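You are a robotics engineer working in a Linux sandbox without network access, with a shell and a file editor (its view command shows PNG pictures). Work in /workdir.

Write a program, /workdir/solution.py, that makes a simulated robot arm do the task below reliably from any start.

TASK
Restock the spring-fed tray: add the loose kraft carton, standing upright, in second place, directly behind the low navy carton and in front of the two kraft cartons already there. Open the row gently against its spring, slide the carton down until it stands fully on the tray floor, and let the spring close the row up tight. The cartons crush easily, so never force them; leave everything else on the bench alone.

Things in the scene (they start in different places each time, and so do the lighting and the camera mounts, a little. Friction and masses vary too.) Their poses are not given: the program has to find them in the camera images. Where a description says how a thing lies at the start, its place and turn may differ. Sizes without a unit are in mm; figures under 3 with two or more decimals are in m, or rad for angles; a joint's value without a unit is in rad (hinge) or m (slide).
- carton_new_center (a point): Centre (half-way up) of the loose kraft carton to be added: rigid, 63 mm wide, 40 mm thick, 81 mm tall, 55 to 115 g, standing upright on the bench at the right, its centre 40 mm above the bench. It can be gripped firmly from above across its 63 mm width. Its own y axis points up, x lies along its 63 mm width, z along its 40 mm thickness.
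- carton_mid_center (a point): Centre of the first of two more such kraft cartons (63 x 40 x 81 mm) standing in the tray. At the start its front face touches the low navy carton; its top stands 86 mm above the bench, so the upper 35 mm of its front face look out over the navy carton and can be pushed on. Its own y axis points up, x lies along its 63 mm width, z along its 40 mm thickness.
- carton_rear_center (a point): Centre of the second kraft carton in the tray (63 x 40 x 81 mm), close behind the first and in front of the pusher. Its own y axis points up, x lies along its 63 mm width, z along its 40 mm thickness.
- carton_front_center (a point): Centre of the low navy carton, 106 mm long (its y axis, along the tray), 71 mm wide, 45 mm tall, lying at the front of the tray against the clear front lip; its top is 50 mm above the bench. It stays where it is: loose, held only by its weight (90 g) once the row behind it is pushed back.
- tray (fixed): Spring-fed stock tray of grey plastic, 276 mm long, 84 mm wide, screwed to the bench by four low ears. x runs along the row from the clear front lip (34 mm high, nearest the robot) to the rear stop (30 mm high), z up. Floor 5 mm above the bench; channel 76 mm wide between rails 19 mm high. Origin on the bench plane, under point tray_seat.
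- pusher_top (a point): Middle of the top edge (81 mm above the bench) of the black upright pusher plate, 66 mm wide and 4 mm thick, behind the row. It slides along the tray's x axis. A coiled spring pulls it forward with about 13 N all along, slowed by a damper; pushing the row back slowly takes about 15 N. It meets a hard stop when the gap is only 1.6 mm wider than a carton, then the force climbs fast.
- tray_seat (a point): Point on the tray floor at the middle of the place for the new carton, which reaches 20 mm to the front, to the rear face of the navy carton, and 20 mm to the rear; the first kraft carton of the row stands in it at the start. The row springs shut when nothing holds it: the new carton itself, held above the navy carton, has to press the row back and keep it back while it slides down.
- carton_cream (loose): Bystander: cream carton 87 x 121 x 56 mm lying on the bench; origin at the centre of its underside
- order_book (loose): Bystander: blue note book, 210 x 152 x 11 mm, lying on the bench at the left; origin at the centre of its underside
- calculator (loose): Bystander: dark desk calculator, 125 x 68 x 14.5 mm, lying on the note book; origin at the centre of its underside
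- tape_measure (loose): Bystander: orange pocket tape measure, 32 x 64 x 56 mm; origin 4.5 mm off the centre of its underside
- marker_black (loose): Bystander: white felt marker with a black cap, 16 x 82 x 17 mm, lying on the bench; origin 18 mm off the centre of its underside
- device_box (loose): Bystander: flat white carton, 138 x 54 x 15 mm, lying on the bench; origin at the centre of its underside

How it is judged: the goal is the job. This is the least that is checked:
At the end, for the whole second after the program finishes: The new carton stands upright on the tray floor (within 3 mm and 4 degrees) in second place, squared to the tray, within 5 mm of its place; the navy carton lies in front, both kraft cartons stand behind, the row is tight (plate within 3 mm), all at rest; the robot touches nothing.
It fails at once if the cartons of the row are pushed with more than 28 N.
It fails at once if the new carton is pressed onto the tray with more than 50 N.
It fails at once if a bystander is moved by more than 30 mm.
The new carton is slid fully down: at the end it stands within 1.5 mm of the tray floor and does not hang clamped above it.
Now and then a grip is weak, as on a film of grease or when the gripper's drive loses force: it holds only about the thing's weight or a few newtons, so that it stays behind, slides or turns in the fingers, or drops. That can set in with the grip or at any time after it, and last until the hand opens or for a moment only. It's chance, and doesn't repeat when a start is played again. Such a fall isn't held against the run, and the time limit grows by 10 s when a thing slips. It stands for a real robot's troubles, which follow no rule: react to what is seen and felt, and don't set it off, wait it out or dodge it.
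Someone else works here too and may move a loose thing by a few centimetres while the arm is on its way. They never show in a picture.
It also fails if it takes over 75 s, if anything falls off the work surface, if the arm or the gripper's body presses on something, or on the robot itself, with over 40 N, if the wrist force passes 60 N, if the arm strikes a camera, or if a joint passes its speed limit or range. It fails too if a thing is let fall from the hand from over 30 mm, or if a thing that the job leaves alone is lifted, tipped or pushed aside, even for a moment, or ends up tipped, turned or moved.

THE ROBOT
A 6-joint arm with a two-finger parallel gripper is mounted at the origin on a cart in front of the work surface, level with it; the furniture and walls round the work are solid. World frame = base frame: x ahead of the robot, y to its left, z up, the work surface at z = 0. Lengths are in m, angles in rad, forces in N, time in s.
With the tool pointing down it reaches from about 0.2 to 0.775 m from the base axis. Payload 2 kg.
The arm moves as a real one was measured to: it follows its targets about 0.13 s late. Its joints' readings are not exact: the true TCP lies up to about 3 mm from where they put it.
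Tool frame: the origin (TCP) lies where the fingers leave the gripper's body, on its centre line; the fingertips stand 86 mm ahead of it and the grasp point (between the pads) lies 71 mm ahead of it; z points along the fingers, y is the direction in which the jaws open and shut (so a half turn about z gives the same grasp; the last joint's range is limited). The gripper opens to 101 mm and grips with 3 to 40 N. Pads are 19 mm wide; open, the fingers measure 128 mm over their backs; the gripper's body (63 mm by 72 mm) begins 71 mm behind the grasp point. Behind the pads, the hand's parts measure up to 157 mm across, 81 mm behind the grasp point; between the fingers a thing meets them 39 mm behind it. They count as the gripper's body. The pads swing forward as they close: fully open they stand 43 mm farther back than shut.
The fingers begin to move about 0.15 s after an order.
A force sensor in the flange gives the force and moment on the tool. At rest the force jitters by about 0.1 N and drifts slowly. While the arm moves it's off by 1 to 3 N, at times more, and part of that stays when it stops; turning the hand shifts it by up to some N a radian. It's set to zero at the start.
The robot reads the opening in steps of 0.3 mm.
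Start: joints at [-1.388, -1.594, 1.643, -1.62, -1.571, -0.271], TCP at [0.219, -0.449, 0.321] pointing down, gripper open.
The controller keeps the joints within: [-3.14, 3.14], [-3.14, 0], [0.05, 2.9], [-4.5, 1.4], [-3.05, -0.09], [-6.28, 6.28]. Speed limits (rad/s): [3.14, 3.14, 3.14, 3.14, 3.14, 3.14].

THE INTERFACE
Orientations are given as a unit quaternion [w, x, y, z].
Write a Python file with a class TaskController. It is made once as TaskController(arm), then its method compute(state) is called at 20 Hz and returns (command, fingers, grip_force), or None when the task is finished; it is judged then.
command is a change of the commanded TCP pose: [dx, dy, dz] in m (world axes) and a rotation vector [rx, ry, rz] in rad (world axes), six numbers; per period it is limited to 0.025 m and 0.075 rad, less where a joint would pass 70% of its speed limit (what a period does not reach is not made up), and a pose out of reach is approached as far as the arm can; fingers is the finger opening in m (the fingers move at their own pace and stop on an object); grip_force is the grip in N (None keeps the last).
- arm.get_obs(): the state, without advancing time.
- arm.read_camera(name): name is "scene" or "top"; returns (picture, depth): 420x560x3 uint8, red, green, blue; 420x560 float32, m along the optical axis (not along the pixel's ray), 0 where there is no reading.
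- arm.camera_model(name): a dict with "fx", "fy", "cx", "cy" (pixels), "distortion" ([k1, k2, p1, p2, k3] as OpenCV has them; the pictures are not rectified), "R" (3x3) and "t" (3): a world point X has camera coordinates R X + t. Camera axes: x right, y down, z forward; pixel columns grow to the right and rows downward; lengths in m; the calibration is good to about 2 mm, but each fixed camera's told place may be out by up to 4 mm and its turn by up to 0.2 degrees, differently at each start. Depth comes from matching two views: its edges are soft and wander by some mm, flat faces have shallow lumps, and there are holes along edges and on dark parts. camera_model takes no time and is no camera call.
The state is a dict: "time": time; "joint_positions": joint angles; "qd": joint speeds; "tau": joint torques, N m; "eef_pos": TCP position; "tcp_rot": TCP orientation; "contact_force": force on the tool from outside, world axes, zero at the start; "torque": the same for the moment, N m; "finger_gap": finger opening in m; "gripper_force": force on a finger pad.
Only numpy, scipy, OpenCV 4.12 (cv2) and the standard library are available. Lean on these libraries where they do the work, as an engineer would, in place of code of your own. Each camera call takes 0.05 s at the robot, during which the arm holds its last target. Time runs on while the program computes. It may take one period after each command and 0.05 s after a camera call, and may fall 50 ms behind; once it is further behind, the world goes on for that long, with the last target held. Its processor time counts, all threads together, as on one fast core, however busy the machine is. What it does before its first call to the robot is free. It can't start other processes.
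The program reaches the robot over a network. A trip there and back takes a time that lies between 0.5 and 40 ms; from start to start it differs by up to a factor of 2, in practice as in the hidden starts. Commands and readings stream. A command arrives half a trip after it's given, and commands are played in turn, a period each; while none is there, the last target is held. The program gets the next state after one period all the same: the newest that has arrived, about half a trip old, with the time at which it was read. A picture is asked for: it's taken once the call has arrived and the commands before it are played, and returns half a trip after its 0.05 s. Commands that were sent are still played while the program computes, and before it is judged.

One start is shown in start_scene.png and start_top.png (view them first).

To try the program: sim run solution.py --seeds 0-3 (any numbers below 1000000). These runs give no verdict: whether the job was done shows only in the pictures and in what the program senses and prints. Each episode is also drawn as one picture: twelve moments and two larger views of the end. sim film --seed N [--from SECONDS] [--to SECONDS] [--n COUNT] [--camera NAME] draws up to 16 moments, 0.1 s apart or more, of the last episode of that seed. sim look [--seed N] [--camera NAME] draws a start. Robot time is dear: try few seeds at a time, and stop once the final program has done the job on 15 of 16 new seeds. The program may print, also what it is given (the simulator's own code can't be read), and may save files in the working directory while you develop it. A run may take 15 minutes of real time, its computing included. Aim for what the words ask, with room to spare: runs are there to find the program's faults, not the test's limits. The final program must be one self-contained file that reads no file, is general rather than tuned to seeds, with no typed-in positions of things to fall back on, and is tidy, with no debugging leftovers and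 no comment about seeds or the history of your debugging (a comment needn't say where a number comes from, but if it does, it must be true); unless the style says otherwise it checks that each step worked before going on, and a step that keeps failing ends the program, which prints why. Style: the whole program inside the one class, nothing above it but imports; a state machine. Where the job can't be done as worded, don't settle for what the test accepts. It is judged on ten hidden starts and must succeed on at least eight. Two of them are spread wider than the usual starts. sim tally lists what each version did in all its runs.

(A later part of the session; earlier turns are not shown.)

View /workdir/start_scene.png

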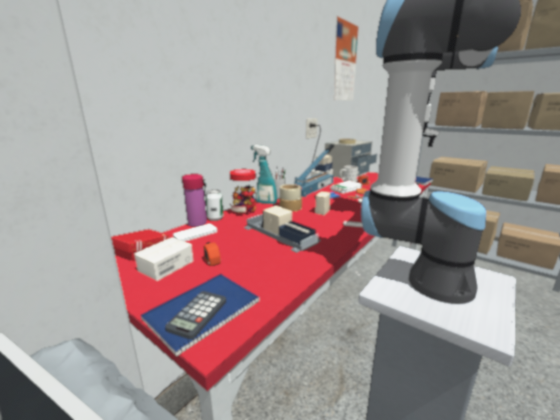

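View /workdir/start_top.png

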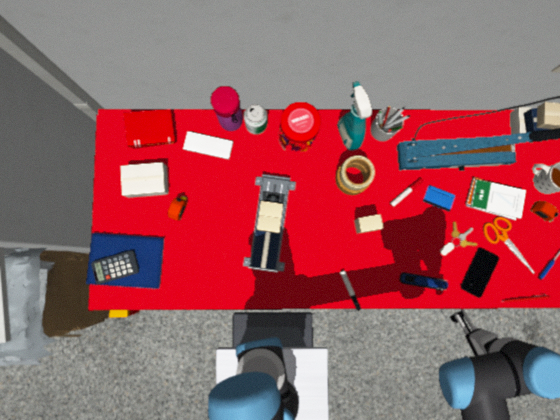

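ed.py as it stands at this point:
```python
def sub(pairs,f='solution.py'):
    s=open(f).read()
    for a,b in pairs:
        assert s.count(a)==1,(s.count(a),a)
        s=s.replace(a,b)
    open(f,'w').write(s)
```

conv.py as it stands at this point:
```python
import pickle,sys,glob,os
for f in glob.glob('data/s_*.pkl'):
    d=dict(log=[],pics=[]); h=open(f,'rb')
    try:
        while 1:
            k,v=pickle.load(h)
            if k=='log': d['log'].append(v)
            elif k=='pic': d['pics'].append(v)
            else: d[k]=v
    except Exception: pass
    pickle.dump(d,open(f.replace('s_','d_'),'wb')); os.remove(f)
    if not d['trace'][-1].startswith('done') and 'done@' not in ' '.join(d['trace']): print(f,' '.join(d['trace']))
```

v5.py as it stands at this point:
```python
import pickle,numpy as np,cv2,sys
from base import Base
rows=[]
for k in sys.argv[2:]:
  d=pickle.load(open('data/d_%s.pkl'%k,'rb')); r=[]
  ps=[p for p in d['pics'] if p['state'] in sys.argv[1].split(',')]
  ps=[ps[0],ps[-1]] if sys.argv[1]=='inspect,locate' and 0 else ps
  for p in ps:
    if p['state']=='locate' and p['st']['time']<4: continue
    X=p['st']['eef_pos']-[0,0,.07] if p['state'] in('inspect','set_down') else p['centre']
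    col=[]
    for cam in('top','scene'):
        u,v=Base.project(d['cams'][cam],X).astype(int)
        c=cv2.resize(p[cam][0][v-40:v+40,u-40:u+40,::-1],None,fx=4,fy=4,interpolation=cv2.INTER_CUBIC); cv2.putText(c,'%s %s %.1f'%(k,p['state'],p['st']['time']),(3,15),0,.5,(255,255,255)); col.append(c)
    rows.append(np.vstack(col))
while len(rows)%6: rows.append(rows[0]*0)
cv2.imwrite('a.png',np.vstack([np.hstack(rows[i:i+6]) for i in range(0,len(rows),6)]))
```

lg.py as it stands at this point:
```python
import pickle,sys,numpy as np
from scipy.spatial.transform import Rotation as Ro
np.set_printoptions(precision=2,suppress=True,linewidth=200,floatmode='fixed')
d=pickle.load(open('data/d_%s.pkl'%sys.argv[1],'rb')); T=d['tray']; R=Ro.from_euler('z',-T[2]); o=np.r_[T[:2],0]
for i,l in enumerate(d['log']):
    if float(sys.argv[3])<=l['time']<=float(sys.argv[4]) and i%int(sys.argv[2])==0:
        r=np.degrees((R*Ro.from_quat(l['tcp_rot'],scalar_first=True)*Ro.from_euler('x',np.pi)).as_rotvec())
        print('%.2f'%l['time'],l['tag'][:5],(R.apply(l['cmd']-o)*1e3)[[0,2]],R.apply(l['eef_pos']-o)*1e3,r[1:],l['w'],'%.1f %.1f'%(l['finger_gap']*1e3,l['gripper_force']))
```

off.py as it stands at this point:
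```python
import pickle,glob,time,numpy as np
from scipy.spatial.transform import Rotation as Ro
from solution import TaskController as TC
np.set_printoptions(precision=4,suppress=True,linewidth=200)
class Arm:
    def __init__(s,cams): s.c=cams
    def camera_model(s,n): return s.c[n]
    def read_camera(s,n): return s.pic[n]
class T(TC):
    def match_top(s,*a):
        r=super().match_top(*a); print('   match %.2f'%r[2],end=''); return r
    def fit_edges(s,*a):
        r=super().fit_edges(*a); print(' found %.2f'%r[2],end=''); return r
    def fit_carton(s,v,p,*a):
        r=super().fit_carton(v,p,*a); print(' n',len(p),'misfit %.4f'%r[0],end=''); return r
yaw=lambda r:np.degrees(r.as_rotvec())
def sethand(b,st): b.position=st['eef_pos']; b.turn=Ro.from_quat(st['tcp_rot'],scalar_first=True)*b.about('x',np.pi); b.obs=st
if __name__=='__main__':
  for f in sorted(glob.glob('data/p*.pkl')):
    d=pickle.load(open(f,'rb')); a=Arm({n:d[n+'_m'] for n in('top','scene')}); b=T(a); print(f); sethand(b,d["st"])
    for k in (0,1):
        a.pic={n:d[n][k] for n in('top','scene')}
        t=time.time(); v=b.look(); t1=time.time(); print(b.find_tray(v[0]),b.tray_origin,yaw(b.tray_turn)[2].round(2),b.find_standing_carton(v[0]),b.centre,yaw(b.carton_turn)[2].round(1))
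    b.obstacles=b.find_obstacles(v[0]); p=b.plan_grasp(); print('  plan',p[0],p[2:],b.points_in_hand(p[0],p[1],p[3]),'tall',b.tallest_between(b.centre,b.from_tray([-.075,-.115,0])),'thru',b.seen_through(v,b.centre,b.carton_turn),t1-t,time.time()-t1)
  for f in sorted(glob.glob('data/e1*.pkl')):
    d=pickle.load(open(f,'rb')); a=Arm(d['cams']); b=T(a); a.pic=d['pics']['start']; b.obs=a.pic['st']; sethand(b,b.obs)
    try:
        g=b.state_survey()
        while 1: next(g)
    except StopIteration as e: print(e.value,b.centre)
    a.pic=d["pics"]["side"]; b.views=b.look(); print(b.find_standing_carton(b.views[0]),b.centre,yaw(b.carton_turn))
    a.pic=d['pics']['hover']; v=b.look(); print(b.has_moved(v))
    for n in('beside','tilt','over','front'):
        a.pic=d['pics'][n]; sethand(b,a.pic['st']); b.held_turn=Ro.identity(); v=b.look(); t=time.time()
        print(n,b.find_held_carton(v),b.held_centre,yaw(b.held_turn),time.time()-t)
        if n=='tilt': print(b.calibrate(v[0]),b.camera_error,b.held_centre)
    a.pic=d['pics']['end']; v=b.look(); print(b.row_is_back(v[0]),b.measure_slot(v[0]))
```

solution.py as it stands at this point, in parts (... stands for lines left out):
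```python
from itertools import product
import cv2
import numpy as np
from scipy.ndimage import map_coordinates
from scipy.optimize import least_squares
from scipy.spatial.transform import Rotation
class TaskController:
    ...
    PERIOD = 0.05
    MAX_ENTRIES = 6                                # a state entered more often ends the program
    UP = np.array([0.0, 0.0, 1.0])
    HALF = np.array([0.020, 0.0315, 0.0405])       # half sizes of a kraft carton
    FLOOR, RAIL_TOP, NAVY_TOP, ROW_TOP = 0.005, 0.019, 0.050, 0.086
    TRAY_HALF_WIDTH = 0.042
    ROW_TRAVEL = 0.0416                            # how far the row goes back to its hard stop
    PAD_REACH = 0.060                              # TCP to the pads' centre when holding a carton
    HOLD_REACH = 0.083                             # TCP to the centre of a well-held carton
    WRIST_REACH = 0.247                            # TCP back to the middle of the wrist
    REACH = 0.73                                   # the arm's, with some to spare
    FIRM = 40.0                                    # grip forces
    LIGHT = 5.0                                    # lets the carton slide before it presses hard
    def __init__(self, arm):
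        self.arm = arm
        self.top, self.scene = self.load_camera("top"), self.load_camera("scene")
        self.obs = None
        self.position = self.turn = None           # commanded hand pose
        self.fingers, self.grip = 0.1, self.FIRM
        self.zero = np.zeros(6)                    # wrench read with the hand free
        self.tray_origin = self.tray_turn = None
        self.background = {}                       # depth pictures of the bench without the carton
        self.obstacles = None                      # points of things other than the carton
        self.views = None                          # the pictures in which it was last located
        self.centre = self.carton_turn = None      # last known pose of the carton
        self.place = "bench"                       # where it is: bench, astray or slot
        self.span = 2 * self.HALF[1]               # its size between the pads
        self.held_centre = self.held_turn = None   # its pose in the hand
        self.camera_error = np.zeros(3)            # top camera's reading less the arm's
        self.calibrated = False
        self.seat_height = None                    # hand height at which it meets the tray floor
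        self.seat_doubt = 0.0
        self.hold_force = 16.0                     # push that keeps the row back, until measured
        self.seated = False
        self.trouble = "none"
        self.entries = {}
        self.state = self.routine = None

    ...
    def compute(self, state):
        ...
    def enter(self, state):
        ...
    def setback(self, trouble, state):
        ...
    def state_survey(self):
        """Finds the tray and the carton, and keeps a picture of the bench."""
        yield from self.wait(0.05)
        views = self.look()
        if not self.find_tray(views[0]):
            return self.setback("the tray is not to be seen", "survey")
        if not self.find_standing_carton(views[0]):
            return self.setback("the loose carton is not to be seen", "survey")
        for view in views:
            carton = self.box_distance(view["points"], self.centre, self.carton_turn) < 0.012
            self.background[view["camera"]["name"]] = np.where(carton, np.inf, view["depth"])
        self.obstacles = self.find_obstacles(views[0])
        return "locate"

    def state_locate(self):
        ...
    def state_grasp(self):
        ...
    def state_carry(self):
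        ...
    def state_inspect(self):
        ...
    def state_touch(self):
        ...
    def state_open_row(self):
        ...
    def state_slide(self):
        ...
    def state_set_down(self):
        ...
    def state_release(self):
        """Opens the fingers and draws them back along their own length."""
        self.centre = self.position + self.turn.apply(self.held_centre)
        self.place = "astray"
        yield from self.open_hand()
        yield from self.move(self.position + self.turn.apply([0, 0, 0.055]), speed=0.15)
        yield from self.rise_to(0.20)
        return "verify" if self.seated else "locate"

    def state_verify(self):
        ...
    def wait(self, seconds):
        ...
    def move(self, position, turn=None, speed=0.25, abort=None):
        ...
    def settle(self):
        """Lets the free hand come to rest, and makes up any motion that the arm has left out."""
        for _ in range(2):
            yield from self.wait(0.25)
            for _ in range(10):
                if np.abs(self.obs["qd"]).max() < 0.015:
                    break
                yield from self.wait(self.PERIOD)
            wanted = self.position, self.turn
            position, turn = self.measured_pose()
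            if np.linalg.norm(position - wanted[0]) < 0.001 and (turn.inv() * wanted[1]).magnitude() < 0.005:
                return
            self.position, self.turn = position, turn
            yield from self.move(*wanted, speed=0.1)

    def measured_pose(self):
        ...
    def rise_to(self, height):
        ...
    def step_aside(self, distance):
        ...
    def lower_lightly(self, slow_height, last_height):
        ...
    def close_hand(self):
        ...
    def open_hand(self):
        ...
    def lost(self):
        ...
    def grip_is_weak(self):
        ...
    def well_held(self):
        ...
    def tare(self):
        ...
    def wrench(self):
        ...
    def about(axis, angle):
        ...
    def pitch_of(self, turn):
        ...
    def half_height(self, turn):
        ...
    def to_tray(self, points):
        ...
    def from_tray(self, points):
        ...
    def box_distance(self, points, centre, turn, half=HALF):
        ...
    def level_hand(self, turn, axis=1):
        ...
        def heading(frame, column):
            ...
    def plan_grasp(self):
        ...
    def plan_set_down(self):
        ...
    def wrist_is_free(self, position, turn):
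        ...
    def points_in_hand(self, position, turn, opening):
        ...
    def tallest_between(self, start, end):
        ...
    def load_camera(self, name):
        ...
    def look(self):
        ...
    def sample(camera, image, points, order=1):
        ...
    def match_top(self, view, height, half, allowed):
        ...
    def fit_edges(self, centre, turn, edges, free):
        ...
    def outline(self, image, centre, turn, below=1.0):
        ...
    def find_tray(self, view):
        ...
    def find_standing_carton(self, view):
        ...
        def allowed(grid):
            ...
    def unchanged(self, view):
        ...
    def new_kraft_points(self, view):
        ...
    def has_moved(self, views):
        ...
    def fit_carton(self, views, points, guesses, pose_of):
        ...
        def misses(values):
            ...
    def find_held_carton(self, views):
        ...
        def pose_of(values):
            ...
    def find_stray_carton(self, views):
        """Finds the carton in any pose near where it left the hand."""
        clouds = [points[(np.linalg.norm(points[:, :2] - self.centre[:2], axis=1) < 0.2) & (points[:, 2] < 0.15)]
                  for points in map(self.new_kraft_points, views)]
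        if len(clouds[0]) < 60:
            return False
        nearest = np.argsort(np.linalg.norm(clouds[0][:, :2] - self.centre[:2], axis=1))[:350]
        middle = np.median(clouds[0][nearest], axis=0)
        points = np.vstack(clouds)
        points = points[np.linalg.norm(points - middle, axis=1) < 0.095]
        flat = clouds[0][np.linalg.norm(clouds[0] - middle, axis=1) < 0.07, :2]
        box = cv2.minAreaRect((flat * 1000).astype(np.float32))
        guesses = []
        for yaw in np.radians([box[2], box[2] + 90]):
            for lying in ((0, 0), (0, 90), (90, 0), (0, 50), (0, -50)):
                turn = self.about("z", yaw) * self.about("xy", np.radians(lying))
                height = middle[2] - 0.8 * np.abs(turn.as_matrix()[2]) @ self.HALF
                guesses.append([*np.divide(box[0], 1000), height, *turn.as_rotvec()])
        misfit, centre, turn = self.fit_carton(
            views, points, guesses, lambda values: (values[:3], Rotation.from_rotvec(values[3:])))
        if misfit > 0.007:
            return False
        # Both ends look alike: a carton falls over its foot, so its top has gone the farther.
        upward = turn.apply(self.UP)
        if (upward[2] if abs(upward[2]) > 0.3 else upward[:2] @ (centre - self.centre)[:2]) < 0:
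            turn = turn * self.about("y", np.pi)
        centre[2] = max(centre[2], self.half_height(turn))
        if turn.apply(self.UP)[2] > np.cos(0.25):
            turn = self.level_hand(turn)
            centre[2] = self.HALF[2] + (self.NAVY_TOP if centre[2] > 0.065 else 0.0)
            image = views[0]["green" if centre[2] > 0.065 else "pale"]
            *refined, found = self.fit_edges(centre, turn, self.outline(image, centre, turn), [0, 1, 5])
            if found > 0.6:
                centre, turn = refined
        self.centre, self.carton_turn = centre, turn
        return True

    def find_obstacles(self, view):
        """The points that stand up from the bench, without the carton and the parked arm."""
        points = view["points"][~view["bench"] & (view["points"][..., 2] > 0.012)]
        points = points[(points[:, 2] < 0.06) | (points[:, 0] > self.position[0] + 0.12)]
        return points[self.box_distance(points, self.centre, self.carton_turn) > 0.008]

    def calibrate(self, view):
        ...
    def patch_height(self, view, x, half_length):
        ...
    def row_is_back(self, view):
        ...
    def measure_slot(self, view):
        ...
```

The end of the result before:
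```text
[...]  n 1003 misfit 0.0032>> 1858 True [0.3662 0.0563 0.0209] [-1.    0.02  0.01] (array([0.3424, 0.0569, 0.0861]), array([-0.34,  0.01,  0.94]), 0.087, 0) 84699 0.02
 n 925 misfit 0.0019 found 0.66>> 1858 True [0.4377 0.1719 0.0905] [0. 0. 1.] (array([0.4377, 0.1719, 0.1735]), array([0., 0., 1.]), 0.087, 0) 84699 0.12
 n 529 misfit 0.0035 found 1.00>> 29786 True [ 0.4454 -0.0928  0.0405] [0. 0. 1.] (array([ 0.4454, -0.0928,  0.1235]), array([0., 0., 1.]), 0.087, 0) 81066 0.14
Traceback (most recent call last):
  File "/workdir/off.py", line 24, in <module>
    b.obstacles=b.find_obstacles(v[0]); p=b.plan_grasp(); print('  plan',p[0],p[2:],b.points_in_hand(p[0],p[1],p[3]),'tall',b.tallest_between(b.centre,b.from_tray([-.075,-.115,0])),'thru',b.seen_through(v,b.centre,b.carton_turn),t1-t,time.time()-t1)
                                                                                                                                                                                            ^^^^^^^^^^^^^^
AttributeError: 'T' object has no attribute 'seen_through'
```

```bash
cd /workdir; cat > e.py <<'E'
from ed import sub
sub([
('''        self.centre = self.position + self.turn.apply(self.held_centre)
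        self.place = "astray"
''','''        position, turn = self.measured_pose()
        self.centre = self.let_go_at = position + turn.apply(self.held_centre)
        self.place = "astray"
'''),
('(centre - self.centre)[:2]) < 0','(centre - self.let_go_at)[:2]) < 0'),
('''        self.place = "bench"                       # where''','''        self.let_go_at = None                      # where it last left the hand
        self.place = "bench"                       # where'''),
('''        self.obstacles = self.find_obstacles(views[0])
''','''        self.obstacles = self.find_obstacles(views[0])
        self.let_go_at = self.centre
'''),
('''        points = points[(points[:, 2] < 0.06) | (points[:, 0] > self.position[0] + 0.12)]
''','''        points = points[(points[:, 2] < 0.06) | (points[:, 0] > self.position[0] + 0.12)]
        points = points[np.linalg.norm(points, axis=1) < 0.95]
'''),
])
E
python3 e.py; sed -i "s/,'thru',b.seen_through(v,b.centre,b.carton_turn)//" off.py; python3 off.py 2>&1 | grep plan; cat solution.py
echo '{"1734":{"state":"carry","after":1.3,"dur":0.5,"kind":"drop"}}' > faults.json; sim run dev.py --seeds 4; python3 conv.py
```

```text
  plan [ 0.5129 -0.2572  0.1235] (np.float64(0.063), np.float64(0.087)) 2 tall 0.032502978409506555 0.030658960342407227 0.26165056228637695
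  plan [ 0.4256 -0.3681  0.1235] (np.float64(0.063), np.float64(0.087)) 0 tall 0.039635907780875446 0.028803586959838867 0.24198293685913086
  plan [ 0.4878 -0.3902  0.1235] (np.float64(0.063), np.float64(0.087)) 0 tall 0.030613608917260393 0.028661251068115234 0.24359440803527832
  plan [ 0.4827 -0.2693  0.1235] (np.float64(0.063), np.float64(0.087)) 0 tall 0.03075900567865575 0.030997037887573242 0.2541205883026123
  plan [ 0.4403 -0.4039  0.1235] (np.float64(0.063), np.float64(0.087)) 3 tall 0.018249775587890538 0.035074472427368164 0.28826189041137695
  plan [ 0.5605 -0.1798  0.1235] (np.float64(0.063), np.float64(0.087)) 0 tall 0.0 0.03217601776123047 0.28987836837768555
  plan [ 0.4898 -0.3596  0.1235] (np.float64(0.063), np.float64(0.087)) 0 tall 0.016879167777601012 0.033910274505615234 0.35554981231689453
  plan [ 0.5428 -0.2278  0.1235] (np.float64(0.063), np.float64(0.087)) 3 tall 0.0 0.03934359550476074 0.3350849151611328
from itertools import product

import cv2
import numpy as np
from scipy.ndimage import map_coordinates
from scipy.optimize import least_squares
from scipy.spatial.transform import Rotation


class TaskController:
    """Restocks the spring-fed tray with the loose kraft carton.

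    A state machine. Each state is a generator that yields one hand target per control period
    and returns the name of the next state.

        survey -> locate -> grasp -> carry -> inspect -> touch -> open_row -> slide -> release
        -> verify -> done

    A carton that has slipped in the fingers goes through set_down (it is stood on the navy
    carton) and one that has left them is searched for in locate; both are then gripped afresh.

    Frames, all with z up in their usual pose. Tray: origin on the bench under the seat, x to the
    rear. Carton: origin at its centre, x through its thickness, y along its width. Hand: origin
    at the TCP, y along the jaws' travel, z towards the wrist. Units: m, rad, N, s.
    """

    PERIOD = 0.05
    MAX_ENTRIES = 6                                # a state entered more often ends the program
    UP = np.array([0.0, 0.0, 1.0])

    HALF = np.array([0.020, 0.0315, 0.0405])       # half sizes of a kraft carton
    FLOOR, RAIL_TOP, NAVY_TOP, ROW_TOP = 0.005, 0.019, 0.050, 0.086
    TRAY_HALF_WIDTH = 0.042
    ROW_TRAVEL = 0.0416                            # how far the row goes back to its hard stop

    PAD_REACH = 0.060                              # TCP to the pads' centre when holding a carton
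    HOLD_REACH = 0.083                             # TCP to the centre of a well-held carton
    WRIST_REACH = 0.247                            # TCP back to the middle of the wrist
    REACH = 0.73                                   # the arm's, with some to spare
    FIRM = 40.0                                    # grip forces
    LIGHT = 5.0                                    # lets the carton slide before it presses hard

    def __init__(self, arm):
        self.arm = arm
        self.top, self.scene = self.load_camera("top"), self.load_camera("scene")
        self.obs = None
        self.position = self.turn = None           # commanded hand pose
        self.fingers, self.grip = 0.1, self.FIRM
        self.zero = np.zeros(6)                    # wrench read with the hand free
        self.tray_origin = self.tray_turn = None
        self.background = {}                       # depth pictures of the bench without the carton
        self.obstacles = None                      # points of things other than the carton
        self.views = None                          # the pictures in which it was last located
        self.centre = self.carton_turn = None      # last known pose of the carton
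        self.let_go_at = None                      # where it last left the hand
        self.place = "bench"                       # where it is: bench, astray or slot
        self.span = 2 * self.HALF[1]               # its size between the pads
        self.held_centre = self.held_turn = None   # its pose in the hand
        self.camera_error = np.zeros(3)            # top camera's reading less the arm's
        self.calibrated = False
        self.seat_height = None                    # hand height at which it meets the tray floor
        self.seat_doubt = 0.0
        self.hold_force = 16.0                     # push that keeps the row back, until measured
        self.seated = False
        self.trouble = "none"
        self.entries = {}
        self.state = self.routine = None

    # ------------------------------------------------------------------ state machine

    def compute(self, state):
        self.obs = state
        if self.state is None:
            self.position, self.turn = self.measured_pose()
            self.enter("survey")
        while self.state not in ("done", "failed"):
            try:
                position, turn = next(self.routine)
            except StopIteration as end:
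                self.enter(end.value)
                continue
            command = np.r_[position - self.position, (turn * self.turn.inv()).as_rotvec()]
            self.position, self.turn = np.array(position), turn
            return command, self.fingers, self.grip
        return None

    def enter(self, state):
        self.entries[state] = self.entries.get(state, 0) + 1
        if self.entries[state] > self.MAX_ENTRIES:
            state = "failed"
        self.state = state
        if state == "failed":
            print(f"Giving up: {self.trouble}.")
        elif state == "done":
            print("Done: the carton stands in second place and the row is closed.")
        else:
            self.routine = getattr(self, "state_" + state)()

    def setback(self, trouble, state):
        """Reports what went wrong and passes on the state that deals with it."""
        self.trouble = trouble
        print(f"{self.obs['time']:.1f} s, {self.state}: {trouble}")
        return state

    # ------------------------------------------------------------------ states

    def state_survey(self):
        """Finds the tray and the carton, and keeps a picture of the bench."""
        yield from self.wait(0.05)
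        views = self.look()
        if not self.find_tray(views[0]):
            return self.setback("the tray is not to be seen", "survey")
        if not self.find_standing_carton(views[0]):
            return self.setback("the loose carton is not to be seen", "survey")
        for view in views:
            carton = self.box_distance(view["points"], self.centre, self.carton_turn) < 0.012
            self.background[view["camera"]["name"]] = np.where(carton, np.inf, view["depth"])
        self.obstacles = self.find_obstacles(views[0])
        self.let_go_at = self.centre
        return "locate"

    def state_locate(self):
        """Looks at the carton from close by, with the arm out of the cameras' way."""
        yield from self.step_aside(0.11 if self.place == "bench" else 0.19)
        views = self.views = self.look()
        if self.row_is_back(views[0]):
            self.place = "slot"
            self.measure_slot(views[0])
        elif self.place != "bench" and self.find_stray_carton(views):
            self.place = "astray"
        elif self.find_standing_carton(views[0]):
            self.place = "bench"
        else:
            self.place = "astray"
            return self.setback("the carton is not to be seen", "locate")
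        return "grasp"

    def state_grasp(self):
        """Checks that the carton is still there, then goes down on it and grips it."""
        plan = self.plan_grasp()
        if plan is None:
            return self.setback("there is no room for the fingers round the carton", "locate")
        target, turn, self.span, self.fingers = plan
        target = target - self.camera_error
        above = target + turn.apply([0, 0, 0.052])
        yield from self.move([*above[:2], max(above[2], 0.173)], turn)
        yield from self.move(above)
        yield from self.settle()
        if self.has_moved(self.look()):
            yield from self.rise_to(0.21)
            return self.setback("the carton has been moved", "locate")
        self.tare()
        reached = yield from self.move(target, speed=0.07, abort=lambda: abs(self.wrench()[2]) > 6)
        if not reached:
            yield from self.move(above)
            return self.setback("the fingers met something on the way down", "locate")
        self.seated = False
        self.seat_height = self.position[2] - (self.centre[2] - self.HALF[2]) + self.FLOOR
        self.seat_doubt = 0.005
        self.held_turn = self.turn.inv() * self.carton_turn
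        self.held_centre = self.turn.inv().apply(self.centre - self.camera_error - self.position)
        yield from self.wait(0.2)
        if not (yield from self.close_hand()):
            return self.setback("the grip does not hold", "release")
        return "open_row" if self.place == "slot" else "carry"

    def state_carry(self):
        """Lifts the carton clear of what lies on the way and shows it to the cameras by the tray."""
        on_navy = abs(self.to_tray(self.centre)[1]) < 0.03
        if on_navy and self.calibrated and self.well_held():
            yield from self.move(self.position + 0.008 * self.UP, speed=0.05)
            return "touch"
        turn = self.tray_turn * self.about("y", -0.45) * self.tray_turn.inv() * self.level_hand(self.tray_turn)
        for aside in np.arange(0.115, 0.26, 0.02):
            station = self.from_tray([-0.070, -aside, 0])
            height = max(self.NAVY_TOP, self.tallest_between(self.centre, station)) + 0.018
            target = station + (height + 0.046) * self.UP - turn.apply(self.held_centre)
            if self.wrist_is_free(target, turn):
                break
        rise = max(height - self.centre[2] + self.half_height(self.carton_turn), 0.015)
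        if (yield from self.move(self.position + rise * self.UP, speed=0.15, abort=self.lost)):
            yield from self.move(target, turn, abort=self.lost)
        return self.setback("the carton has left the fingers", "release") if self.lost() else "inspect"

    def state_inspect(self):
        """With the hand tilted so that the top camera sees the carton: checks how it is held,
        and measures by how much camera and arm disagree across the tray."""
        yield from self.settle()
        views = self.look()
        self.find_held_carton(views)
        yield from self.wait(self.PERIOD)
        if self.lost():
            return self.setback("the carton has left the fingers", "release")
        if not self.well_held():
            return self.setback("the carton is not straight in the fingers", "set_down")
        if not self.calibrate(views[0]):
            return self.setback("the held carton's outline is not clear", "inspect" if self.entries["inspect"] % 2 else "set_down")
        return "touch"

    def state_touch(self):
        """Brings the carton in front of the row and feels for the top of the navy carton."""
        touch_height = self.seat_height - self.FLOOR + self.NAVY_TOP
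        front = self.from_tray([-0.052 - self.held_centre[0], 0, 0]) - self.camera_error
        far = np.linalg.norm((front - self.position)[:2]) > 0.06
        front[2] = touch_height + (0.022 if far else 0.008)
        if not (yield from self.move(front, self.level_hand(self.tray_turn), speed=0.18, abort=self.lost)):
            return self.setback("the carton has left the fingers", "release")
        if self.grip_is_weak():
            return self.setback("the grip is weak", "set_down")
        felt = yield from self.lower_lightly(touch_height + 0.004, touch_height - 0.005)
        if not felt or self.position[2] > touch_height + 0.004:
            return self.setback("the carton has slid in the fingers", "set_down")
        self.seat_height = self.obs["eef_pos"][2] - self.NAVY_TOP + self.FLOOR
        self.seat_doubt = 0.0015
        self.grip = self.FIRM
        yield from self.move(self.position + 0.0035 * self.UP)
        yield from self.wait(0.2)
        return self.setback("the grip is weak", "set_down") if self.grip_is_weak() else "open_row"

    def state_open_row(self):
        """Pushes the row back with the carton until the hard stop is just felt."""
        in_slot = self.place == "slot"
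        self.tare()
        start, level = self.position.copy(), self.turn
        travel = lift = yaw = lean = 0.0
        contact = -self.ROW_TRAVEL + 0.0016 if in_slot else None
        plateau, slip, stopped = [], None, False
        while slip is None and not stopped:
            wrench = self.wrench()
            push = -wrench[0]
            reached = self.tray_turn.inv().apply(self.obs["eef_pos"] - start)[0]
            if contact is None and push > 5:
                contact = reached
            opened = -1.0 if contact is None else reached - contact
            if 0.005 < opened < self.ROW_TRAVEL - 0.004:
                plateau.append(push)
            spring = np.median(plateau) if plateau else self.hold_force
            if self.grip_is_weak() or (plateau and push < 8):
                slip = "the carton gave way in the fingers"
            elif contact is None and reached > 0.019:
                slip = "the row was not felt"
            elif opened > self.ROW_TRAVEL + 0.005:
                slip = "the hard stop was not felt"
            elif opened > self.ROW_TRAVEL - 0.003 and push > spring + 1.2:
                stopped = True
            elif push > 23:
                slip = "the row is jammed"
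            else:
                speed = 0.018 if contact is None or travel - contact < self.ROW_TRAVEL - 0.0005 else 0.002
                travel += speed * self.PERIOD
                if push > 8:
                    # Undo the arm's sag and the carton's lag under the load, and meet the row flat.
                    lift = min(lift + 5e-6 * max(wrench[2] - 3, 0), 0.0006)
                    lean = min(lean + 0.001, 0.018)
                    yaw = np.clip(yaw + 0.002 * wrench[5], -0.07, 0.07)
                bend = self.tray_turn * self.about("z", yaw) * self.about("y", -lean) * self.tray_turn.inv()
                face = self.tray_turn.apply([self.HALF[0], 0, -0.103])
                yield start + self.tray_turn.apply([travel, 0, lift]) + face - bend.apply(face), bend * level
        if stopped:
            self.hold_force = spring
            return "slide"
        self.setback(slip, None)
        if in_slot:
            yield from self.move(start, level)
            return "release"
        yield from self.move(start + self.tray_turn.apply([-0.008, 0, lift]), level, speed=0.12)
        return "set_down"

    def state_slide(self):
        """Slides the carton down while it keeps the row at its stop, until the floor is felt."""
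        edge_height = self.seat_height - self.FLOOR + self.NAVY_TOP
        rail_height = self.seat_height - self.FLOOR + self.RAIL_TOP
< truncated lines 281-619 >
....argmax()], turn, score.max())
        return best

    def fit_edges(self, centre, turn, edges, free):
        """Moves a model until its edges lie on those in the top picture.

        An edge is (image that is brighter inside, start, end, outward normal) in the model's
        frame; free picks from its motions x, y, z, rx, ry, rz. Returns the new centre and turn
        and the share of the edges' length that was found."""
        for reach in (0.013, 0.009, 0.008):
            steps = np.arange(-reach, reach, 0.0005)
            middles = steps[1:] - 0.00025
            rows, offsets = [], []
            for image, start, end, normal in edges:
                points = np.linspace(start, end, int(np.linalg.norm(np.subtract(end, start)) / 0.003) + 2)
                probes = points[:, None] + steps[:, None] * normal
                fall = -np.diff(self.sample(self.top, image, centre + probes @ turn.as_matrix().T), axis=1)
                near = np.abs(middles - middles[fall.argmax(1)][:, None]) < 0.005
                weight = np.maximum(fall - 0.4 * fall.max(1, keepdims=True), 0) * near + 1e-12
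                offsets.append(weight @ middles / weight.sum(1))
                rows.append(np.c_[np.tile(normal, (len(points), 1)), np.cross(points, normal)][:, free])
            rows, offsets = np.vstack(rows), np.concatenate(offsets)
            fit = least_squares(lambda motion: (rows @ motion - offsets) * 1000, np.zeros(len(free)),
                                loss="soft_l1", f_scale=0.5, x_scale="jac")
            motion = np.zeros(6)
            motion[free] = fit.x
            centre, turn = centre + turn.apply(motion[:3]), turn * Rotation.from_rotvec(motion[3:])
        return centre, turn, np.mean(np.abs(fit.fun) < 2.5)

    def outline(self, image, centre, turn, below=1.0):
        """The edges of a carton's silhouette in the top picture, up to a height above its centre."""
        eye = turn.inv().apply(self.top["eye"] - centre)
        unit = np.eye(3)
        edges = []
        for along, first, second in ((0, 1, 2), (1, 2, 0), (2, 0, 1)):
            for a, b in ((1, 1), (1, -1), (-1, 1), (-1, -1)):
                middle = (a * unit[first] + b * unit[second]) * self.HALF
                if (a * eye[first] > self.HALF[first]) == (b * eye[second] > self.HALF[second]):
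                    continue
                normal = np.cross(unit[along], eye - middle)
                normal *= np.sign(normal @ middle) / np.linalg.norm(normal)
                start, end = (middle + sign * (self.HALF[along] - 0.005) * unit[along] for sign in (-1, 1))
                end[2] = min(end[2], below)
                if start[2] < below:
                    edges.append((image, start, end, normal))
        return edges

    def find_tray(self, view):
        """Finds the two kraft cartons of the row, then fits the tray's own sides round them."""
        centre, turn, score = self.match_top(view, self.ROW_TOP, (2 * self.HALF[0], self.HALF[1]), lambda grid: True)
        if score < 0.6:
            return False
        origin = centre - turn.apply([self.HALF[0], 0, self.ROW_TOP])
        for _ in range(2):
            eye = turn.inv().apply(self.top["eye"] - origin)
            edges = [(view["green"], (x, -0.024, self.ROW_TOP), (x, 0.024, self.ROW_TOP), (side, 0, 0))
                     for x, side in ((-0.02, -1), (0.06, 1))]
            for side in (1, -1):
                y = side * self.TRAY_HALF_WIDTH
                z = self.RAIL_TOP if side * eye[1] < self.TRAY_HALF_WIDTH else 0.0
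                edges += [(view["green"] - view["red"], (first, y, z), (last, y, z), (0, side, 0))
                          for first, last in ((-0.095, -0.03), (0.07, 0.115))]
            origin, turn, found = self.fit_edges(origin, turn, edges, [0, 1, 5])
        self.tray_origin, self.tray_turn = origin, turn
        return found > 0.7

    def find_standing_carton(self, view):
        """Finds the carton standing upright on the bench."""
        def allowed(grid):
            local = self.to_tray(grid)
            beside_tray = (np.abs(local[..., 1]) > 0.055) | (np.abs(local[..., 0]) > 0.16)
            return beside_tray & (local[..., 1] < 0.15)

        top, turn, score = self.match_top(view, 2 * self.HALF[2], self.HALF[:2], allowed)
        if score < 0.6:
            return False
        centre = top - self.HALF[2] * self.UP
        for _ in range(2):
            centre, turn, found = self.fit_edges(centre, turn, self.outline(view["pale"], centre, turn), [0, 1, 5])
        if found < 0.6:
            return False
        self.centre, self.carton_turn = centre, turn
        return True

    def unchanged(self, view):
        """The pixels in which nothing has come in front of what the survey saw."""
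        return view["depth"] > self.background[view["camera"]["name"]] - 0.015

    def new_kraft_points(self, view):
        """The kraft-coloured points that are neither background nor part of the row."""
        points = view["points"][view["kraft"] & (view["points"][..., 2] > 0.012) & ~self.unchanged(view)]
        row = self.from_tray([0.02, 0, 0.045]), self.tray_turn, (0.04, 0.034, 0.041)
        return points[self.box_distance(points, *row) > 0.004]

    def has_moved(self, views):
        """Whether bench now shows where the carton was located, or carton where there was bench."""
        changed = 0
        for before, now in zip(self.views, views):
            for first, second, reach in ((before, now, 0.012), (now, before, 0.04)):
                points = first["points"][first["kraft"] & second["bench"]]
                near = self.box_distance(points, self.centre, self.carton_turn) < reach
                changed += np.sum(near & (points[:, 2] < self.centre[2] + 0.05))
        return changed > 12

    def fit_carton(self, views, points, guesses, pose_of):
        """Fits a carton that has the points on its faces, is above the bench and covers none of
        the background. pose_of turns a guess into a pose. Returns the best misfit, centre and turn."""
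        points = points[::max(len(points) // 200, 1)]
        frame = np.stack(np.meshgrid(*[np.linspace(-1, 1, 5)] * 3), -1).reshape(-1, 3)
        frame = frame[(np.abs(frame) == 1).sum(1) >= 2] * self.HALF
        overlaps = []
        for view in views:
            camera = view["camera"]
            empty = ~view["kraft"] & (view["bench"] | self.unchanged(view))
            pixel = np.linalg.norm(points.mean(0) - camera["eye"]) / camera["fx"]
            overlaps.append((camera, pixel * cv2.distanceTransform(empty.astype(np.uint8), cv2.DIST_L2, 3)))

        def misses(values):
            centre, turn = pose_of(values)
            edges = centre + turn.apply(frame)
            return np.concatenate([self.box_distance(points, centre, turn), 5 * np.minimum(edges[:, 2], 0)]
                                  + [3 * self.sample(camera, overlap, edges) for camera, overlap in overlaps])

        fits = [least_squares(misses, guess, loss="soft_l1", f_scale=0.002, x_scale="jac", max_nfev=15)
                for guess in guesses]
        best = min(fits, key=lambda fit: fit.cost)
        return np.mean(np.minimum(np.abs(best.fun), 0.01)), *pose_of(best.x)

    def find_held_carton(self, views):
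        """Measures from the side how the carton has slid and turned between the pads.

        Without a clear view of it, the pose from the grasp stands; touch checks that by feel."""
        points = self.new_kraft_points(views[1])
        local = self.turn.inv().apply(points - self.position)
        near = np.hypot(local[:, 0], local[:, 2] + self.PAD_REACH) < 0.095
        near &= (np.abs(local[:, 1]) < self.span / 2 + 0.01) & (local[:, 2] < -0.028)
        if near.sum() < 60:
            return
        across = self.about("z", 0 if self.span > 2 * self.HALF[0] + 0.01 else np.pi / 2)
        pitch = self.pitch_of(self.held_turn)

        def pose_of(values):
            return self.position + self.turn.apply(values[:3]), self.turn * self.about("y", values[3]) * across

        middle = local[near].mean(0) * [1, 0, 1]
        guesses = [[*middle, pitch + change] for change in (0, -0.5, 0.5, -1.0, 1.0)]
        misfit, centre, turn = self.fit_carton(views[1:], points[near], guesses, pose_of)
        if misfit < 0.007:
            self.held_centre, self.held_turn = self.turn.inv().apply(centre - self.position), self.turn.inv() * turn
            if np.cos(self.pitch_of(self.held_turn) - pitch) < 0:
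                self.held_turn = self.about("y", np.pi) * self.held_turn

    def find_stray_carton(self, views):
        """Finds the carton in any pose near where it left the hand."""
        clouds = [points[(np.linalg.norm(points[:, :2] - self.centre[:2], axis=1) < 0.2) & (points[:, 2] < 0.15)]
                  for points in map(self.new_kraft_points, views)]
        if len(clouds[0]) < 60:
            return False
        nearest = np.argsort(np.linalg.norm(clouds[0][:, :2] - self.centre[:2], axis=1))[:350]
        middle = np.median(clouds[0][nearest], axis=0)
        points = np.vstack(clouds)
        points = points[np.linalg.norm(points - middle, axis=1) < 0.095]
        flat = clouds[0][np.linalg.norm(clouds[0] - middle, axis=1) < 0.07, :2]
        box = cv2.minAreaRect((flat * 1000).astype(np.float32))
        guesses = []
        for yaw in np.radians([box[2], box[2] + 90]):
            for lying in ((0, 0), (0, 90), (90, 0), (0, 50), (0, -50)):
                turn = self.about("z", yaw) * self.about("xy", np.radians(lying))
                height = middle[2] - 0.8 * np.abs(turn.as_matrix()[2]) @ self.HALF
                guesses.append([*np.divide(box[0], 1000), height, *turn.as_rotvec()])
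        misfit, centre, turn = self.fit_carton(
            views, points, guesses, lambda values: (values[:3], Rotation.from_rotvec(values[3:])))
        if misfit > 0.007:
            return False
        # Both ends look alike: a carton falls over its foot, so its top has gone the farther.
        upward = turn.apply(self.UP)
        if (upward[2] if abs(upward[2]) > 0.3 else upward[:2] @ (centre - self.let_go_at)[:2]) < 0:
            turn = turn * self.about("y", np.pi)
        centre[2] = max(centre[2], self.half_height(turn))
        if turn.apply(self.UP)[2] > np.cos(0.25):
            turn = self.level_hand(turn)
            centre[2] = self.HALF[2] + (self.NAVY_TOP if centre[2] > 0.065 else 0.0)
            image = views[0]["green" if centre[2] > 0.065 else "pale"]
            *refined, found = self.fit_edges(centre, turn, self.outline(image, centre, turn), [0, 1, 5])
            if found > 0.6:
                centre, turn = refined
        self.centre, self.carton_turn = centre, turn
        return True

    def find_obstacles(self, view):
        """The points that stand up from the bench, without the carton and the parked arm."""
        points = view["points"][~view["bench"] & (view["points"][..., 2] > 0.012)]
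        points = points[(points[:, 2] < 0.06) | (points[:, 0] > self.position[0] + 0.12)]
        points = points[np.linalg.norm(points, axis=1) < 0.95]
        return points[self.box_distance(points, self.centre, self.carton_turn) > 0.008]

    def calibrate(self, view):
        """The jaws centre the carton on the hand, so any offset seen along them is an error."""
        centre = self.position + self.turn.apply([self.held_centre[0], 0, -self.HOLD_REACH])
        edges = self.outline(view["green"], centre, self.turn, below=0.0)
        seen, _, found = self.fit_edges(centre, self.turn, edges, [0, 1])
        jaws = self.turn.apply([0, 1, 0])
        error = (seen - centre) @ jaws
        self.calibrated = found > 0.6 and abs(error) < 0.013
        if self.calibrated:
            self.camera_error = error * jaws
            self.held_centre[0] = self.turn.inv().apply(seen - self.position)[0]
        return self.calibrated

    def patch_height(self, view, x, half_length):
        """Height of the kraft tops on the tray's centre line about x; nan if there are none."""
        local = self.to_tray(view["points"][view["kraft"]])
        inside = (np.abs(local[:, 0] - x) < half_length) & (np.abs(local[:, 1]) < 0.022) & (local[:, 2] < 0.15)
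        return np.median(local[inside, 2]) if inside.sum() > 30 else np.nan

    def row_is_back(self, view):
        """Whether the last carton of the row stands one place farther back than at the start."""
        return abs(self.patch_height(view, 0.08, 0.012) - self.ROW_TOP) < 0.012

    def measure_slot(self, view):
        """How far the carton in second place stands above the row and off the centre line."""
        rise = max(np.nan_to_num(self.patch_height(view, 0.0, 0.012) - self.patch_height(view, 0.055, 0.025)), 0.0)
        centre = self.from_tray([0, 0, self.FLOOR + self.HALF[2] + rise])
        z = self.HALF[2]
        # Brightening the bench keeps the rails' outer edges from outdoing the carton's own.
        image = np.maximum(view["green"], 0.55 * view["red"])
        edges = [(image, (-0.015, side * self.HALF[1], z), (0.015, side * self.HALF[1], z), (0, side, 0))
                 for side in (1, -1)]
        seen, _, _ = self.fit_edges(centre, self.tray_turn, edges, [1])
        self.centre, self.carton_turn = centre, self.tray_turn
        return rise, self.to_tray(seen)[1]
seed 4: ran (71.14 s, 1.32 s of it while the program computed)
  peaks (forces smoothed over 0.04 s; joint_speed as a share of its limit): {'wrist_N': 25.07, 'joint_speed': 0.66}
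  printed:
    key 1734 {'state': 'carry', 'after': 1.3, 'dur': 0.5, 'kind': 'drop'}
    7.4 s, carry: the carton has left the fingers
    16.7 s, inspect: the carton is not straight in the fingers
    26.9 s, grasp: the carton has been moved
    37.5 s, inspect: the carton is not straight in the fingers
    Done: the carton stands in second place and the row is closed.
    survey@0.0 locate@0.0 grasp@2.1 [bench [ 560.4 -179.8   40.5] [-67.2   0.    0. ]] carry@5.4 release@7.4 [z 189.3 hold 16.0 seated False] locate@8.5 grasp@9.8 [astray [543.5 -56.3  34.5] [129.7   4.4  92.3]] carry@14.2 inspect@16.2 set_down@16.7 [held [  2.5  -3.1 -73.2] [70.2 70.2 68.7] err [0. 0. 0.]] release@20.5 [z 126.8 hold 16.0 seated False] locate@22.1 grasp@24.0 [astray [422.1  64.6  94.1] [-134.4   -1.1   89.9]] locate@26.9 grasp@28.5 [astray [449.4 142.6  23.3] [162.6  83.8  89.9]] carry@33.9 inspect@37.0 set_down@37.5 [held [ 19.5  -3.1 -77.9] [ -0.  -37.5   0. ] err [0. 0. 0.]] release@41.8 [z 172.2 hold 16.0 seated False] locate@42.9 grasp@44.2 [astray [429.2  61.1  90.5] [-12.7   0.    0. ]] carry@48.1 inspect@49.4 touch@50.0 [held [ -0.5  -4.6 -83.9] [ 0. -1.  0.] err [-0.1 -0.3 -0. ]] open_row@53.9 [seat 128.4] slide@58.8 release@67.1 [z 128.5 hold 15.6 seated True] verify@68.5 [slot rise 0.1 off -0.2] done@69.7
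    open_row max push 16.8 press 8.4; slide max push 19.5 press 18.4; 
seed 4 drawn, picture: /workdir/pics/film_40_4.png
1 run
```

```bash
cd /workdir; python3 v5.py locate,grasp,inspect 1734; sim film --seed 4 --from 16.5 --to 28.5 --n 16; python3 lg.py 1734 4 16.5 22
```

View /workdir/a.png

```text
picture: /workdir/pics/part_6_4.png
16.71 set_d [-100.67  177.49] [-100.73 -114.98  177.37] [-25.76   0.00] [-4.60 -2.73 -0.79 -0.09  1.05 -0.07] 39.1 37.3
16.91 set_d [-100.67  177.49] [-100.74 -114.98  177.37] [-25.76  -0.00] [-4.61 -3.02 -0.89 -0.08  1.05 -0.08] 39.1 37.3
17.31 set_d [-101.67  176.21] [-100.75 -114.88  177.37] [-25.79  -0.02] [-4.80 -3.10 -0.93 -0.10  1.04 -0.09] 39.1 37.3
17.51 set_d [-105.54  171.25] [-101.81 -108.37  175.70] [-27.69  -1.21] [-4.97 -3.47 -0.63 -0.12  1.09 -0.12] 39.1 37.3
17.71 set_d [-111.26  163.92] [-105.28  -88.43  170.27] [-33.22  -4.61] [-5.75 -3.37 -1.06  0.03  1.31 -0.12] 39.1 37.3
17.91 set_d [-117.69  155.68] [-110.37  -59.38  162.64] [-41.20  -9.61] [-7.19 -2.43 -1.55  0.25  1.55 -0.11] 39.1 37.3
18.11 set_d [-123.69  147.99] [-116.51  -26.92  154.79] [-50.10 -15.35] [-6.68 -2.09 -1.05  0.51  1.75 -0.08] 39.1 37.4
18.31 set_d [-128.13  142.31] [-122.76    3.30  147.33] [-58.39 -20.74] [-8.43 -2.45 -2.84  0.75  1.90 -0.06] 39.1 37.4
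18.51 set_d [-129.86  140.09] [-127.71   25.43  141.82] [-64.46 -24.63] [-8.37 -1.72 -2.40  0.92  1.98 -0.05] 39.1 37.4
18.71 set_d [-129.86  140.09] [-129.71   33.97  139.93] [-66.83 -26.09] [-9.02 -1.49 -2.69  0.97  1.99 -0.07] 39.4 26.7
18.91 set_d [-129.86  140.09] [-129.88   34.57  139.97] [-67.07 -26.25] [-9.12 -1.75 -2.19  0.95  1.97 -0.11] 40.0 8.4
19.11 set_d [-129.86  140.09] [-129.88   34.58  139.99] [-67.08 -26.27] [-9.17 -1.70 -2.44  0.95  1.98 -0.10] 40.0 8.4
19.31 set_d [-129.86  136.79] [-129.88   34.59  139.84] [-67.09 -26.27] [ 0.12 -0.10  0.09 -0.01 -0.03 -0.00] 40.0 8.4
19.51 set_d [-129.86  132.39] [-129.87   34.59  136.43] [-67.09 -26.27] [ 0.03  0.29  0.50  0.01 -0.01  0.01] 40.0 8.4
19.71 set_d [-129.86  128.84] [-129.87   34.59  132.08] [-67.08 -26.27] [ 0.11  0.50  0.50  0.00 -0.01  0.01] 40.0 8.4
19.91 set_d [-129.86  127.84] [-129.88   34.58  128.86] [-67.08 -26.27] [-0.21  0.54  0.44  0.01 -0.00  0.01] 40.0 8.4
20.11 set_d [-129.86  126.84] [-129.88   34.58  127.70] [-67.08 -26.27] [ 0.04  0.58  0.20  0.00 -0.02  0.01] 40.0 8.4
20.31 set_d [-129.86  126.34] [-129.86   34.55  126.95] [-67.13 -26.30] [-1.12  1.42  4.95 -0.56 -0.99  0.05] 40.0 7.9
20.51 relea [-129.86  126.34] [-129.84   34.53  126.76] [-67.16 -26.32] [-2.09  2.14  7.04 -0.83 -1.41  0.04] 40.0 7.5
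20.71 relea [-129.86  126.34] [-129.87   34.59  126.38] [-67.10 -26.28] [-0.01  0.41  1.74 -0.14 -0.28  0.00] 49.3 0.0
20.91 relea [-129.86  126.34] [-129.87   34.58  126.33] [-67.10 -26.28] [-0.03  0.72  1.58 -0.13 -0.28  0.03] 56.0 0.0
21.11 relea [-141.37  131.50] [-130.68   35.01  126.64] [-67.09 -26.28] [ 0.55  0.13  1.29 -0.16 -0.30  0.00] 56.0 0.0
21.31 relea [-162.75  141.10] [-143.06   42.29  132.05] [-67.05 -26.30] [ 1.19  0.32  0.99 -0.14 -0.30  0.01] 56.0 0.0
21.51 relea [-174.26  146.27] [-163.06   54.08  141.17] [-67.05 -26.30] [-0.71  0.80  0.98 -0.14 -0.27 -0.00] 56.0 0.0
21.71 relea [-174.26  162.41] [-173.32   59.80  147.11] [-67.09 -26.27] [ 0.41  0.52  0.88 -0.10 -0.23  0.02] 56.0 0.0
21.91 relea [-174.26  190.19] [-174.14   60.28  164.57] [-67.08 -26.25] [ 0.10 -0.03  0.50 -0.12 -0.25  0.01] 56.0 0.0
```

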